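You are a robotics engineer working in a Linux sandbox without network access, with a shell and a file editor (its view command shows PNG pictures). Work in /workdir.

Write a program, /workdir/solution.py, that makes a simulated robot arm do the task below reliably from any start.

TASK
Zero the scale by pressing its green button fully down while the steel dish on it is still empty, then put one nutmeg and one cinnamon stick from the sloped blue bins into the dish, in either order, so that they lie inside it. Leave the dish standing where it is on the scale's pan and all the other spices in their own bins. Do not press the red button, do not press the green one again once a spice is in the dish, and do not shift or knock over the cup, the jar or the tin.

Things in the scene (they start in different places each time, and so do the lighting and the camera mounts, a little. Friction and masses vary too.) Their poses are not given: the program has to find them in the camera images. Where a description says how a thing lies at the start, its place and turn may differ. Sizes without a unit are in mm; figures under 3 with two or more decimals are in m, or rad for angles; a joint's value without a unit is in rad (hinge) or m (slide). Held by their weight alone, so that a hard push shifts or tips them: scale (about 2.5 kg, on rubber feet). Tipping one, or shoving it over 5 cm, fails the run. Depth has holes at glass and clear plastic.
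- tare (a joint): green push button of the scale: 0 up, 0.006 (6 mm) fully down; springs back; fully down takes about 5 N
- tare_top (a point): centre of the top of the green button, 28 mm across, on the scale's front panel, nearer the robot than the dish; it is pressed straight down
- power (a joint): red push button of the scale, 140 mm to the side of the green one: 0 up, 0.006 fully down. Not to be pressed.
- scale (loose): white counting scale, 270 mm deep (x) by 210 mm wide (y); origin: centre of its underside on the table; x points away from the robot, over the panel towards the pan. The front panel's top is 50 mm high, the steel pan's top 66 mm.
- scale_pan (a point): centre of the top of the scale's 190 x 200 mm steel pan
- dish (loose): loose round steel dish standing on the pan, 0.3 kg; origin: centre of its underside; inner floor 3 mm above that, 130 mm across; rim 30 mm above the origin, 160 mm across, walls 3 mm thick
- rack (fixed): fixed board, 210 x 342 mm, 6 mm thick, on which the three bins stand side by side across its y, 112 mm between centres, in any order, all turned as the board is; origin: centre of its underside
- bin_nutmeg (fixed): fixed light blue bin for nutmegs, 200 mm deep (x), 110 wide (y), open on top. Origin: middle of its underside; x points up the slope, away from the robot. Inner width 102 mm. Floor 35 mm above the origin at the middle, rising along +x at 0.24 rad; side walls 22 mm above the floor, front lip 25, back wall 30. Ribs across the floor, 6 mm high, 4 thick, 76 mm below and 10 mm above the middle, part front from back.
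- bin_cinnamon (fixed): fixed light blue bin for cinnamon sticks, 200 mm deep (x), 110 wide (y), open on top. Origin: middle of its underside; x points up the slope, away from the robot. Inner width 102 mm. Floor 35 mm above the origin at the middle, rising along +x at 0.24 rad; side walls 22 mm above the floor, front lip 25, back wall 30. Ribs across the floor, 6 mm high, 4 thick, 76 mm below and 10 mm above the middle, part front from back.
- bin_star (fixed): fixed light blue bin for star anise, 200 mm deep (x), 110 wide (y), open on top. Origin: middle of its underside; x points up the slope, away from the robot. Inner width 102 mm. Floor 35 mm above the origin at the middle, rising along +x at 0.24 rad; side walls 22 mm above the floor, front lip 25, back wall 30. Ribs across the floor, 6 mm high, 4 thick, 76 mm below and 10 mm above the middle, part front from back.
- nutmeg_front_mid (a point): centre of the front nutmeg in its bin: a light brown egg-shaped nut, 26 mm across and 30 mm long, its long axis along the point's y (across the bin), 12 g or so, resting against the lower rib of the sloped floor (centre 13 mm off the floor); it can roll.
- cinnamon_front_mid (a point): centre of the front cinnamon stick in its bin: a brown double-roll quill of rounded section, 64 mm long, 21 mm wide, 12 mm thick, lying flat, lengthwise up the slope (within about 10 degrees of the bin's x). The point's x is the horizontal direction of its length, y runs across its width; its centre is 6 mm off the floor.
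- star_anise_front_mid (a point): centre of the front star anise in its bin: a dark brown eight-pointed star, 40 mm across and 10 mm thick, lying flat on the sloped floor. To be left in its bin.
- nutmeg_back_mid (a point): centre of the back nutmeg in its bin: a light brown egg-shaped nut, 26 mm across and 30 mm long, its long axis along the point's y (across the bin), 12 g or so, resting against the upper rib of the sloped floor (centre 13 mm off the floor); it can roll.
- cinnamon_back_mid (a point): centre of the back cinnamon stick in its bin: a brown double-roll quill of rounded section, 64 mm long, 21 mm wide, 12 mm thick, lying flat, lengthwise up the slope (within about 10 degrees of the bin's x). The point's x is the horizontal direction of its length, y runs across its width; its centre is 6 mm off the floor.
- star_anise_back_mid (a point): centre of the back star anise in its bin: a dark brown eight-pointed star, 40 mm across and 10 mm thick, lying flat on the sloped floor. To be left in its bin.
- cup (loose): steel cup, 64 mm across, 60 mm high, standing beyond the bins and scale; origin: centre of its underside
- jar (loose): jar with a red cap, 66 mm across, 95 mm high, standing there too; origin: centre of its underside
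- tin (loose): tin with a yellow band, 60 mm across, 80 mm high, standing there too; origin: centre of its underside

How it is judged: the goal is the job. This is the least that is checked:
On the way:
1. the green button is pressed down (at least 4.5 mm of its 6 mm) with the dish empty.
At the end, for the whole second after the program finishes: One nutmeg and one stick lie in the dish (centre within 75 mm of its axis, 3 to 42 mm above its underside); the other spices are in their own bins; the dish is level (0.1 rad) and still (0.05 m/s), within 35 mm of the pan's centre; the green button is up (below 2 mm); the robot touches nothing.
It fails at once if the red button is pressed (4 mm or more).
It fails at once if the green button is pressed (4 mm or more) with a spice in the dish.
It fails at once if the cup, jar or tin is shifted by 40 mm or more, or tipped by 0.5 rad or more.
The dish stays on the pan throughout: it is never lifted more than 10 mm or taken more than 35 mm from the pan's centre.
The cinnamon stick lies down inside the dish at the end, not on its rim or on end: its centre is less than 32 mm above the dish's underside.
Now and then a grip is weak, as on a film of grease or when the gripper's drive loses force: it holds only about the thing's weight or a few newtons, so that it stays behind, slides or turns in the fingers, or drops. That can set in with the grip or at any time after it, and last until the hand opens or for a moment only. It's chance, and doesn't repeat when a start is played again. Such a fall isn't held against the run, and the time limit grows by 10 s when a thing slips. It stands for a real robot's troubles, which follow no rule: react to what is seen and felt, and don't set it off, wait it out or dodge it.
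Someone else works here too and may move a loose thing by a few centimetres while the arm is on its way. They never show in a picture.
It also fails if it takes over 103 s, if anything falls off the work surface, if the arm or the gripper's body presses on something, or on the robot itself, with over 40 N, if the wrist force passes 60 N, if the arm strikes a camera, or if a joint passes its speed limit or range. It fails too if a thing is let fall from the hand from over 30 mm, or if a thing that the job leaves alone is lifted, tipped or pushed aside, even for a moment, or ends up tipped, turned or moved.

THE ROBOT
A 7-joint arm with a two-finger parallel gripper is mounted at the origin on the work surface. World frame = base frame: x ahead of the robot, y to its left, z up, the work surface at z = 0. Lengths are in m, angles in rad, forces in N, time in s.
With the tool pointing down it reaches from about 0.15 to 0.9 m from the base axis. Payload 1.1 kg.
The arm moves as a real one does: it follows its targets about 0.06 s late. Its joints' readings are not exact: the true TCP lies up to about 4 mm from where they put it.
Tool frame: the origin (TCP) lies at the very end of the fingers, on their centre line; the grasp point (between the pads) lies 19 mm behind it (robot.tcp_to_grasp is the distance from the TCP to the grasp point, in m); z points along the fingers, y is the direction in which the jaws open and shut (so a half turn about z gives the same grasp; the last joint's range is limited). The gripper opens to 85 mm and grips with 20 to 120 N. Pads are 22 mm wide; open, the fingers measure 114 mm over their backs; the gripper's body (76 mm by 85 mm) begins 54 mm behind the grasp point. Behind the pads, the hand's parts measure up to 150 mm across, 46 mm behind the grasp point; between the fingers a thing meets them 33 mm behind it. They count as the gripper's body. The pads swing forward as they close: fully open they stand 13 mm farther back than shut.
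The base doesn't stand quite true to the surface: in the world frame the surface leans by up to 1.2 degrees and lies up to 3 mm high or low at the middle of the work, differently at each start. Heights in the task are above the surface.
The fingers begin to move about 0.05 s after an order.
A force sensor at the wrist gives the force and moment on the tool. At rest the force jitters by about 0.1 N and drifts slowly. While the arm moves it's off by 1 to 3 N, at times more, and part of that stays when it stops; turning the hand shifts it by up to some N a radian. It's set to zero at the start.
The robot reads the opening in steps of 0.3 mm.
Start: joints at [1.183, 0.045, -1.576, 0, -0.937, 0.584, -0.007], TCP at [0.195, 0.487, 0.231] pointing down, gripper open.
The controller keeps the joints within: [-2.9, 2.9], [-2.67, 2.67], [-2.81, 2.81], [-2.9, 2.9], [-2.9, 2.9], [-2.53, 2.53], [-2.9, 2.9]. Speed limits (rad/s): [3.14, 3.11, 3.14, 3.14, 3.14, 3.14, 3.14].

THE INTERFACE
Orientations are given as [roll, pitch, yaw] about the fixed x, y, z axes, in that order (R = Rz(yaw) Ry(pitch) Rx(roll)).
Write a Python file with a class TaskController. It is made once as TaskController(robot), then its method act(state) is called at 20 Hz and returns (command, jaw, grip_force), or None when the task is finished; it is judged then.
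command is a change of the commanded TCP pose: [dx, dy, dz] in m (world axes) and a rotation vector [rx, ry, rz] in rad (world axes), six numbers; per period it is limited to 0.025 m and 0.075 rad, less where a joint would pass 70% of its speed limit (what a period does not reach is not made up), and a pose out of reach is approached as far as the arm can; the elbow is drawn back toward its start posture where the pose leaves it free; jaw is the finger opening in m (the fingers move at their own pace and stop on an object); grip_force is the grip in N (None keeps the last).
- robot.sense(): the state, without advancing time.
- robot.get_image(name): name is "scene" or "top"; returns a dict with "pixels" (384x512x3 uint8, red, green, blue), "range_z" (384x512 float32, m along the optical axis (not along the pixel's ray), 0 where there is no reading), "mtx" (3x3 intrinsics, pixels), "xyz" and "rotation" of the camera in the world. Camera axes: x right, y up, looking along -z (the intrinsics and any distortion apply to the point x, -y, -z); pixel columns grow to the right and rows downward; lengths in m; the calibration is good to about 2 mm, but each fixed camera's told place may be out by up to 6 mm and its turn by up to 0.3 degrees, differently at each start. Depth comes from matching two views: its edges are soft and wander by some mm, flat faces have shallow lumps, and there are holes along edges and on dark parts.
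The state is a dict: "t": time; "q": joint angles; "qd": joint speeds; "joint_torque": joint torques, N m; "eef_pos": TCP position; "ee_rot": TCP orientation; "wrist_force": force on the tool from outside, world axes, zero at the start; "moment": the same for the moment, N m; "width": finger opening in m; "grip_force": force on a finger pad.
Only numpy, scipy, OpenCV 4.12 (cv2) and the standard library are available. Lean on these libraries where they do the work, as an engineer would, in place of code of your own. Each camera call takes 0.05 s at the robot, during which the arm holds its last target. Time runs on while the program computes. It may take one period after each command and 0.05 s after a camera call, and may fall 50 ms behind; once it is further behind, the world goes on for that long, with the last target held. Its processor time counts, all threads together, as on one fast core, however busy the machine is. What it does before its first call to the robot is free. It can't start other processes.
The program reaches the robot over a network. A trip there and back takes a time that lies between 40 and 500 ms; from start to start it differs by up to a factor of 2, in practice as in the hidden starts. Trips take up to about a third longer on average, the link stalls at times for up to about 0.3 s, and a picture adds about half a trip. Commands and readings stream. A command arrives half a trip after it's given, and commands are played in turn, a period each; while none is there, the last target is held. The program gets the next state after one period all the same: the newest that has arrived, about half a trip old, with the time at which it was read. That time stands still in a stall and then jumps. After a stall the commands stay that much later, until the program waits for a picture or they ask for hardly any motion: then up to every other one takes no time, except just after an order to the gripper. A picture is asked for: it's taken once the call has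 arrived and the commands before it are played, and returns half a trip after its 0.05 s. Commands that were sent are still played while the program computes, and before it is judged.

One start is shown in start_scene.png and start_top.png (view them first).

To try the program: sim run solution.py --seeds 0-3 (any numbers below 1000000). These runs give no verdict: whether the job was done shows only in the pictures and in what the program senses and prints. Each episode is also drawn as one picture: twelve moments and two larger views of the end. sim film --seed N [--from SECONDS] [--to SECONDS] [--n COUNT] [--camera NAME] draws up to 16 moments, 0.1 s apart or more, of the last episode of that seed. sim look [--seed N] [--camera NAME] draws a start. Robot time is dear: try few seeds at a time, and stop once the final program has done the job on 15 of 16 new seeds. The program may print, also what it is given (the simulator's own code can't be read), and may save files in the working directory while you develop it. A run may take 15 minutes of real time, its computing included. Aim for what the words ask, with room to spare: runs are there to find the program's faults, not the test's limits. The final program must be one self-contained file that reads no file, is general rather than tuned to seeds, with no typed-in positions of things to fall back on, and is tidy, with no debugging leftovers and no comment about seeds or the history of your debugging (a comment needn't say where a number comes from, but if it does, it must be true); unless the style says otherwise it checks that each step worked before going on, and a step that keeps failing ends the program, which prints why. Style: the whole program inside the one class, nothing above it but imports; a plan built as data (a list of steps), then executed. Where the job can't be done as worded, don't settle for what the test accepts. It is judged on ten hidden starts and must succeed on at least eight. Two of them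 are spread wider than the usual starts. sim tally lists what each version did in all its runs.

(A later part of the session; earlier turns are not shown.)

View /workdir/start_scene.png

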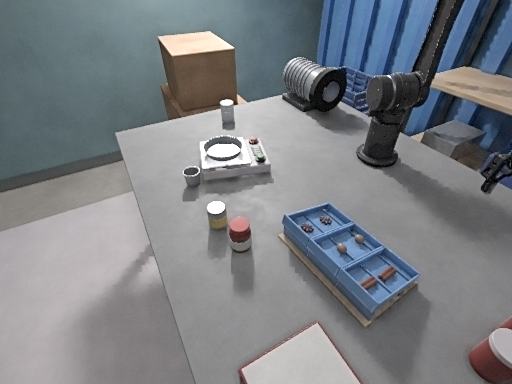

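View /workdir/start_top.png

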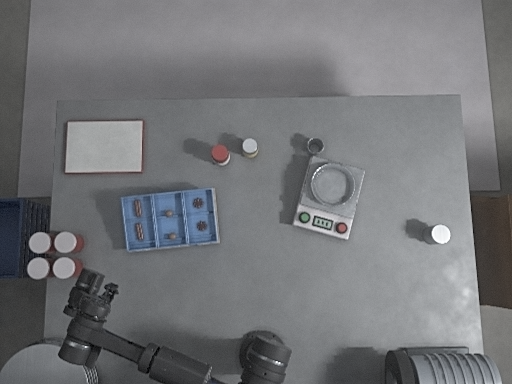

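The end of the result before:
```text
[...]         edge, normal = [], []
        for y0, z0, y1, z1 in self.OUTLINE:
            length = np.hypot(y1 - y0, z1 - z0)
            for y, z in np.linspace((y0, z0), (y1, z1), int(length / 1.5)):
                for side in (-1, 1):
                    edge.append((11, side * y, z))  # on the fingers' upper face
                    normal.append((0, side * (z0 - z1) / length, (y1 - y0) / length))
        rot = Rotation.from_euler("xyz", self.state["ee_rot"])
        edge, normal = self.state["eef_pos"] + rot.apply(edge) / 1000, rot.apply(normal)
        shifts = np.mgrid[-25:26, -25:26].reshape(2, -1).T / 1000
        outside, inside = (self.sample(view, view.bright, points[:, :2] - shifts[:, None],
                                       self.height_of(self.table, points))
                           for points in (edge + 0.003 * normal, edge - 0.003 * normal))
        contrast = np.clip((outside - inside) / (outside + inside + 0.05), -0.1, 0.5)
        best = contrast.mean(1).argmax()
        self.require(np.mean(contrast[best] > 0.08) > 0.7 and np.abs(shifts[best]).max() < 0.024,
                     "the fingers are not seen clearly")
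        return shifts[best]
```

```bash
cd /workdir; sim run solution.py --seeds 100-107 | grep -v printed
```

```text
seed 100: ran (51.0 s, 0.41 s of it while the program computed)
  peaks (forces smoothed over 0.04 s; joint_speed as a share of its limit): {'wrist_N': 12.57, 'joint_speed': 0.44}
    49.2 s: done.
seed 101: ran (52.1 s, 0.47 s of it while the program computed)
  peaks (forces smoothed over 0.04 s; joint_speed as a share of its limit): {'wrist_N': 22.02, 'joint_speed': 0.65}
    50.2 s: done.
seed 102: ran (54.73 s, 0.45 s of it while the program computed)
  peaks (forces smoothed over 0.04 s; joint_speed as a share of its limit): {'wrist_N': 13.91, 'joint_speed': 0.38}
    52.8 s: done.
seed 103: ran (51.42 s, 0.49 s of it while the program computed)
  peaks (forces smoothed over 0.04 s; joint_speed as a share of its limit): {'wrist_N': 12.62, 'joint_speed': 0.53}
    49.4 s: done.
seed 104: ran (53.9 s, 0.46 s of it while the program computed)
  peaks (forces smoothed over 0.04 s; joint_speed as a share of its limit): {'wrist_N': 13.01, 'joint_speed': 0.42}
    51.8 s: done.
seed 105: ran (57.05 s, 0.43 s of it while the program computed)
  peaks (forces smoothed over 0.04 s; joint_speed as a share of its limit): {'wrist_N': 11.73, 'joint_speed': 0.44}
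    55.1 s: done.
seed 106: ran (55.77 s, 0.49 s of it while the program computed)
  peaks (forces smoothed over 0.04 s; joint_speed as a share of its limit): {'wrist_N': 13.06, 'joint_speed': 0.44}
    53.8 s: done.
seed 107: ran (55.89 s, 0.42 s of it while the program computed)
  peaks (forces smoothed over 0.04 s; joint_speed as a share of its limit): {'wrist_N': 15.14, 'joint_speed': 0.43}
    53.9 s: done.
seed 100 drawn, picture: /workdir/pics/film_49_100.png
seed 101 drawn, picture: /workdir/pics/film_49_101.png
seed 102 drawn, picture: /workdir/pics/film_49_102.png
seed 103 drawn, picture: /workdir/pics/film_49_103.png
seed 104 drawn, picture: /workdir/pics/film_49_104.png
seed 105 drawn, picture: /workdir/pics/film_49_105.png
seed 106 drawn, picture: /workdir/pics/film_49_106.png
seed 107 drawn, picture: /workdir/pics/film_49_107.png
8 run
```

```bash
cd /workdir; sim run solution.py --seeds 108-115 | grep -vE "printed|drawn"; python3 - <<'E'
import cv2,glob,numpy as np
for n,seeds in (('a',range(100,108)),('b',range(108,116))):
    T=[]
    for k in seeds:
        im=cv2.imread(glob.glob('pics/film_*_%d.png'%k)[0])
        c=np.hstack([im[800:1010,120:480],im[800:1010,740:1100]]);c=cv2.resize(c,None,fx=1.35,fy=1.35,interpolation=cv2.INTER_CUBIC)
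        cv2.putText(c,str(k),(5,22),0,.7,(0,255,255),2);T.append(c)
    cv2.imwrite('pics/end_%s.png'%n,np.vstack([np.hstack(T[i:i+2]) for i in range(0,8,2)]))
E
```

View /workdir/pics/end_a.png

View /workdir/pics/end_b.png

```text
seed 108: ran (55.03 s, 0.44 s of it while the program computed)
  peaks (forces smoothed over 0.04 s; joint_speed as a share of its limit): {'wrist_N': 13.59, 'joint_speed': 0.59}
    53.2 s: done.
seed 109: ran (54.53 s, 0.47 s of it while the program computed)
  peaks (forces smoothed over 0.04 s; joint_speed as a share of its limit): {'wrist_N': 12.89, 'joint_speed': 0.43}
    52.5 s: done.
seed 110: ran (56.91 s, 0.53 s of it while the program computed)
  peaks (forces smoothed over 0.04 s; joint_speed as a share of its limit): {'wrist_N': 13.69, 'joint_speed': 0.42}
    55.0 s: done.
seed 111: ran (50.86 s, 0.46 s of it while the program computed)
  peaks (forces smoothed over 0.04 s; joint_speed as a share of its limit): {'wrist_N': 11.7, 'joint_speed': 0.4}
    49.0 s: done.
seed 112: ran (52.83 s, 0.45 s of it while the program computed)
  peaks (forces smoothed over 0.04 s; joint_speed as a share of its limit): {'wrist_N': 24.11, 'joint_speed': 0.62}
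    50.9 s: done.
seed 113: ran (60.48 s, 0.46 s of it while the program computed)
  peaks (forces smoothed over 0.04 s; joint_speed as a share of its limit): {'wrist_N': 19.12, 'joint_speed': 0.59}
    58.4 s: done.
seed 114: ran (49.34 s, 0.47 s of it while the program computed)
  peaks (forces smoothed over 0.04 s; joint_speed as a share of its limit): {'wrist_N': 12.07, 'joint_speed': 0.49}
    47.5 s: done.
seed 115: ran (54.48 s, 0.49 s of it while the program computed)
  peaks (forces smoothed over 0.04 s; joint_speed as a share of its limit): {'wrist_N': 12.52, 'joint_speed': 0.43}
    52.5 s: done.
8 run
```

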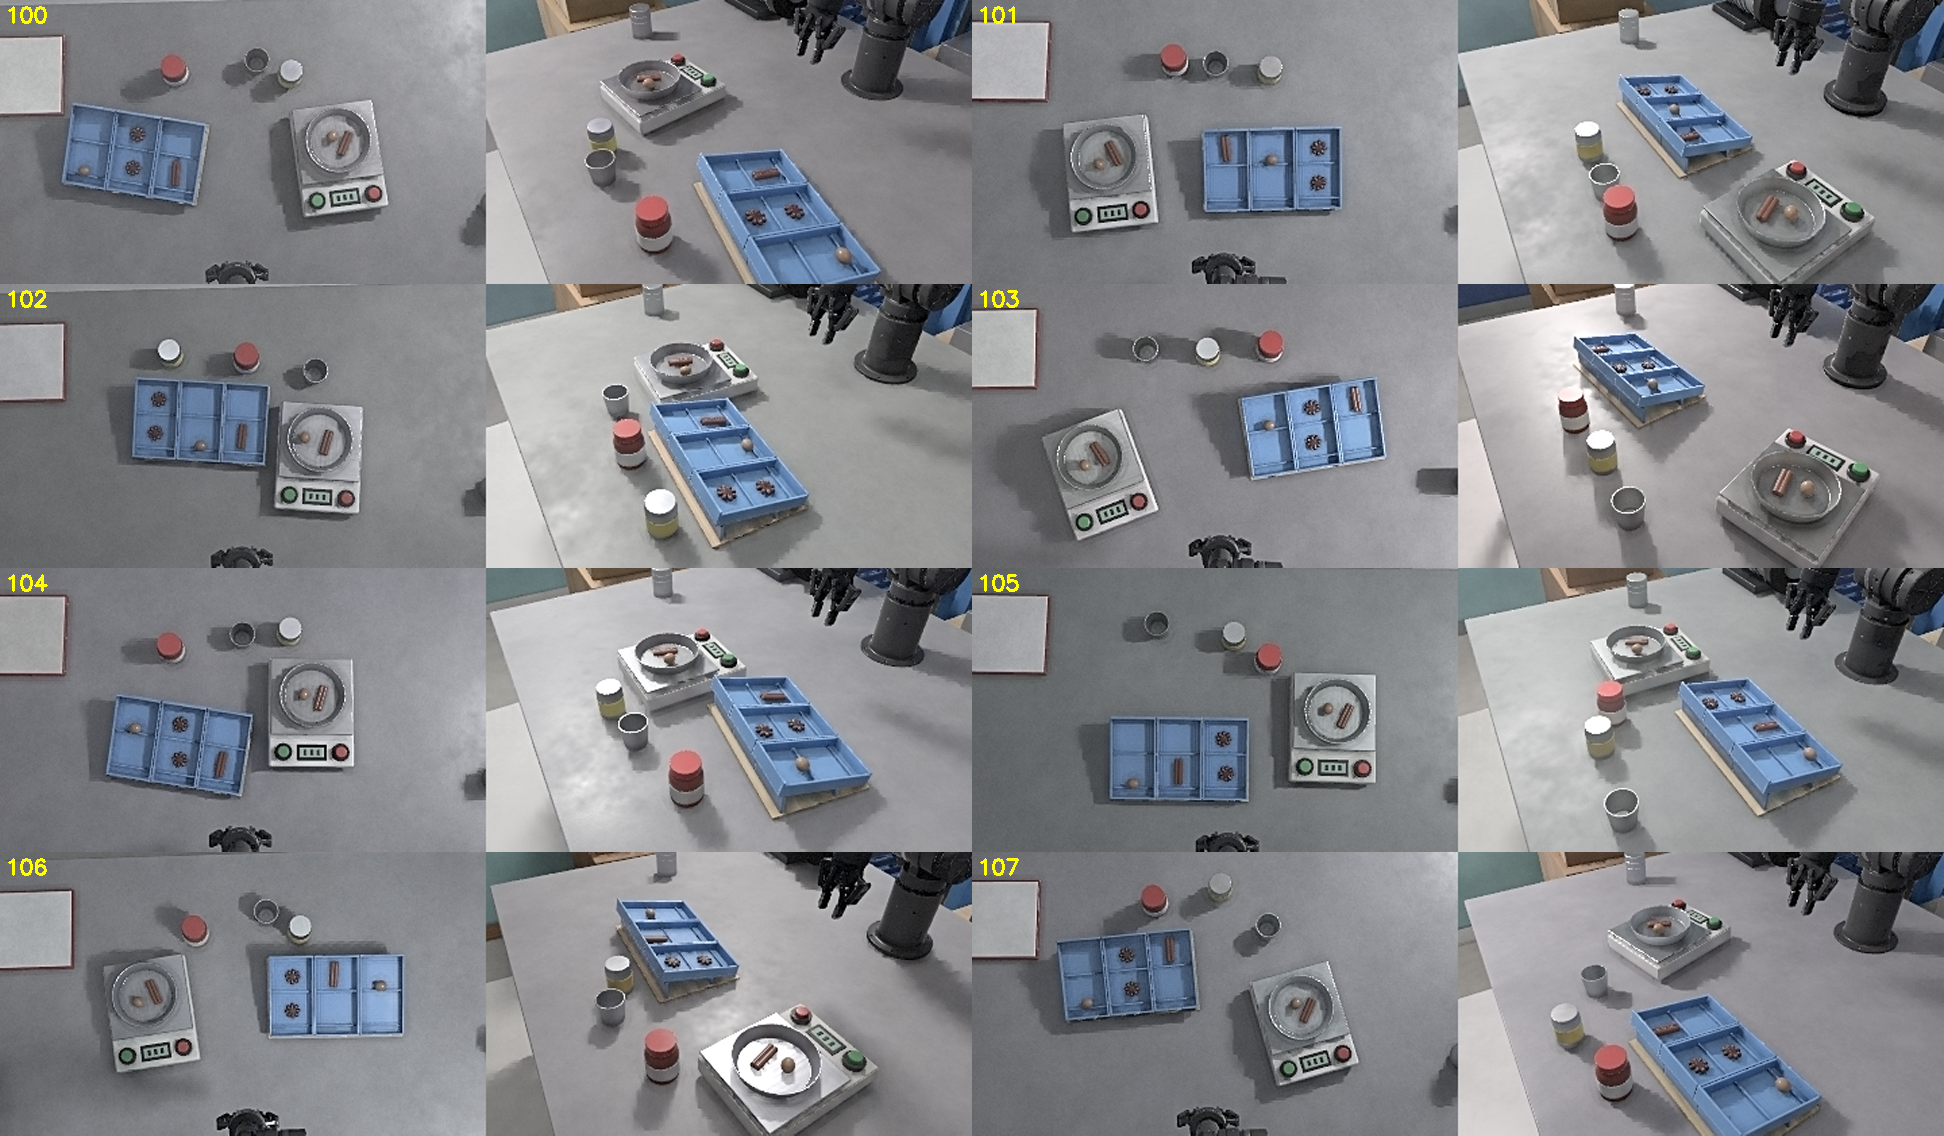

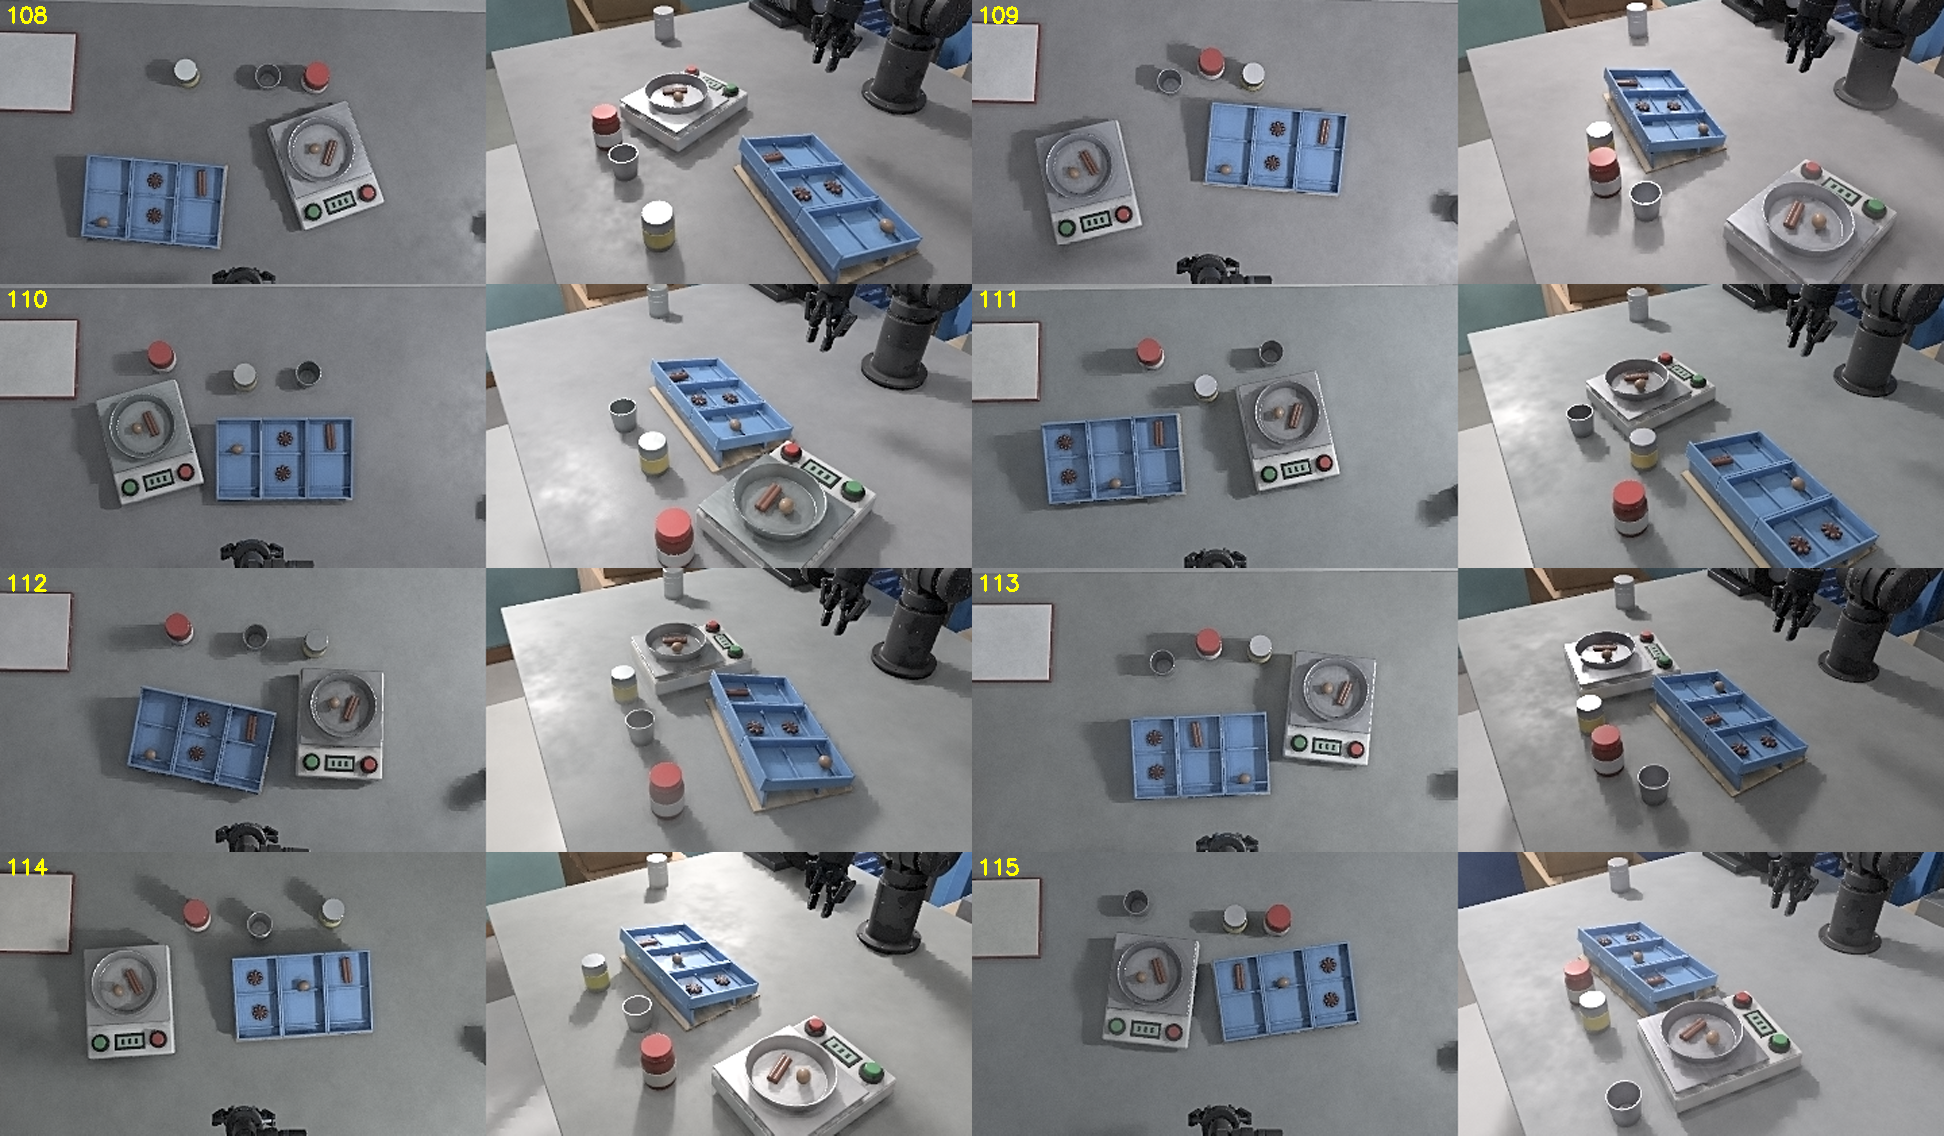

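```bash
cd /workdir; sim tally | tail -8; mkdir -p dev; mv cap.py ex?.py v*.py off.py rp.py st.py um.py lg.py sh.py inj*.py mkdbg.py dbg.py data dev/; rm -rf __pycache__; ls; grep -nE "seed|open\(|debug" solution.py; wc -l solution.py
```

```text
version 6, dbg.py: 4 runs, on seeds 8-11; peak wrist force 13 N, highest fall 0 mm, largest shift of a thing to be left alone 0 mm
version 7, dbg.py: 4 runs, on seeds 12-15; peak wrist force 41 N, highest fall 104 mm, largest shift of a thing to be left alone 0 mm
version 8, dbg.py: 6 runs, on seeds 16-21; peak wrist force 23 N, highest fall 110 mm, largest shift of a thing to be left alone 0 mm
version 9, dbg.py: 4 runs, on seeds 13,17,20-21; peak wrist force 28 N, highest fall 78 mm, largest shift of a thing to be left alone 0 mm
version 10, dbg.py: 4 runs, on seeds 13,20,22-23; peak wrist force 21 N, highest fall 78 mm, largest shift of a thing to be left alone 0 mm
version 11, dbg.py: 2 runs, on seeds 24-25; peak wrist force 14 N, highest fall 0 mm, largest shift of a thing to be left alone 0 mm
version 12, dbg.py: 1 runs, on seeds 26; peak wrist force 12 N, highest fall 0 mm, largest shift of a thing to be left alone 0 mm
version 13, solution.py as it stands: 16 runs, on seeds 100-115; peak wrist force 24 N, highest fall 0 mm, largest shift of a thing to be left alone 0 mm
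dev
pics
solution.py
start_scene.png
start_top.png
970 solution.py
```

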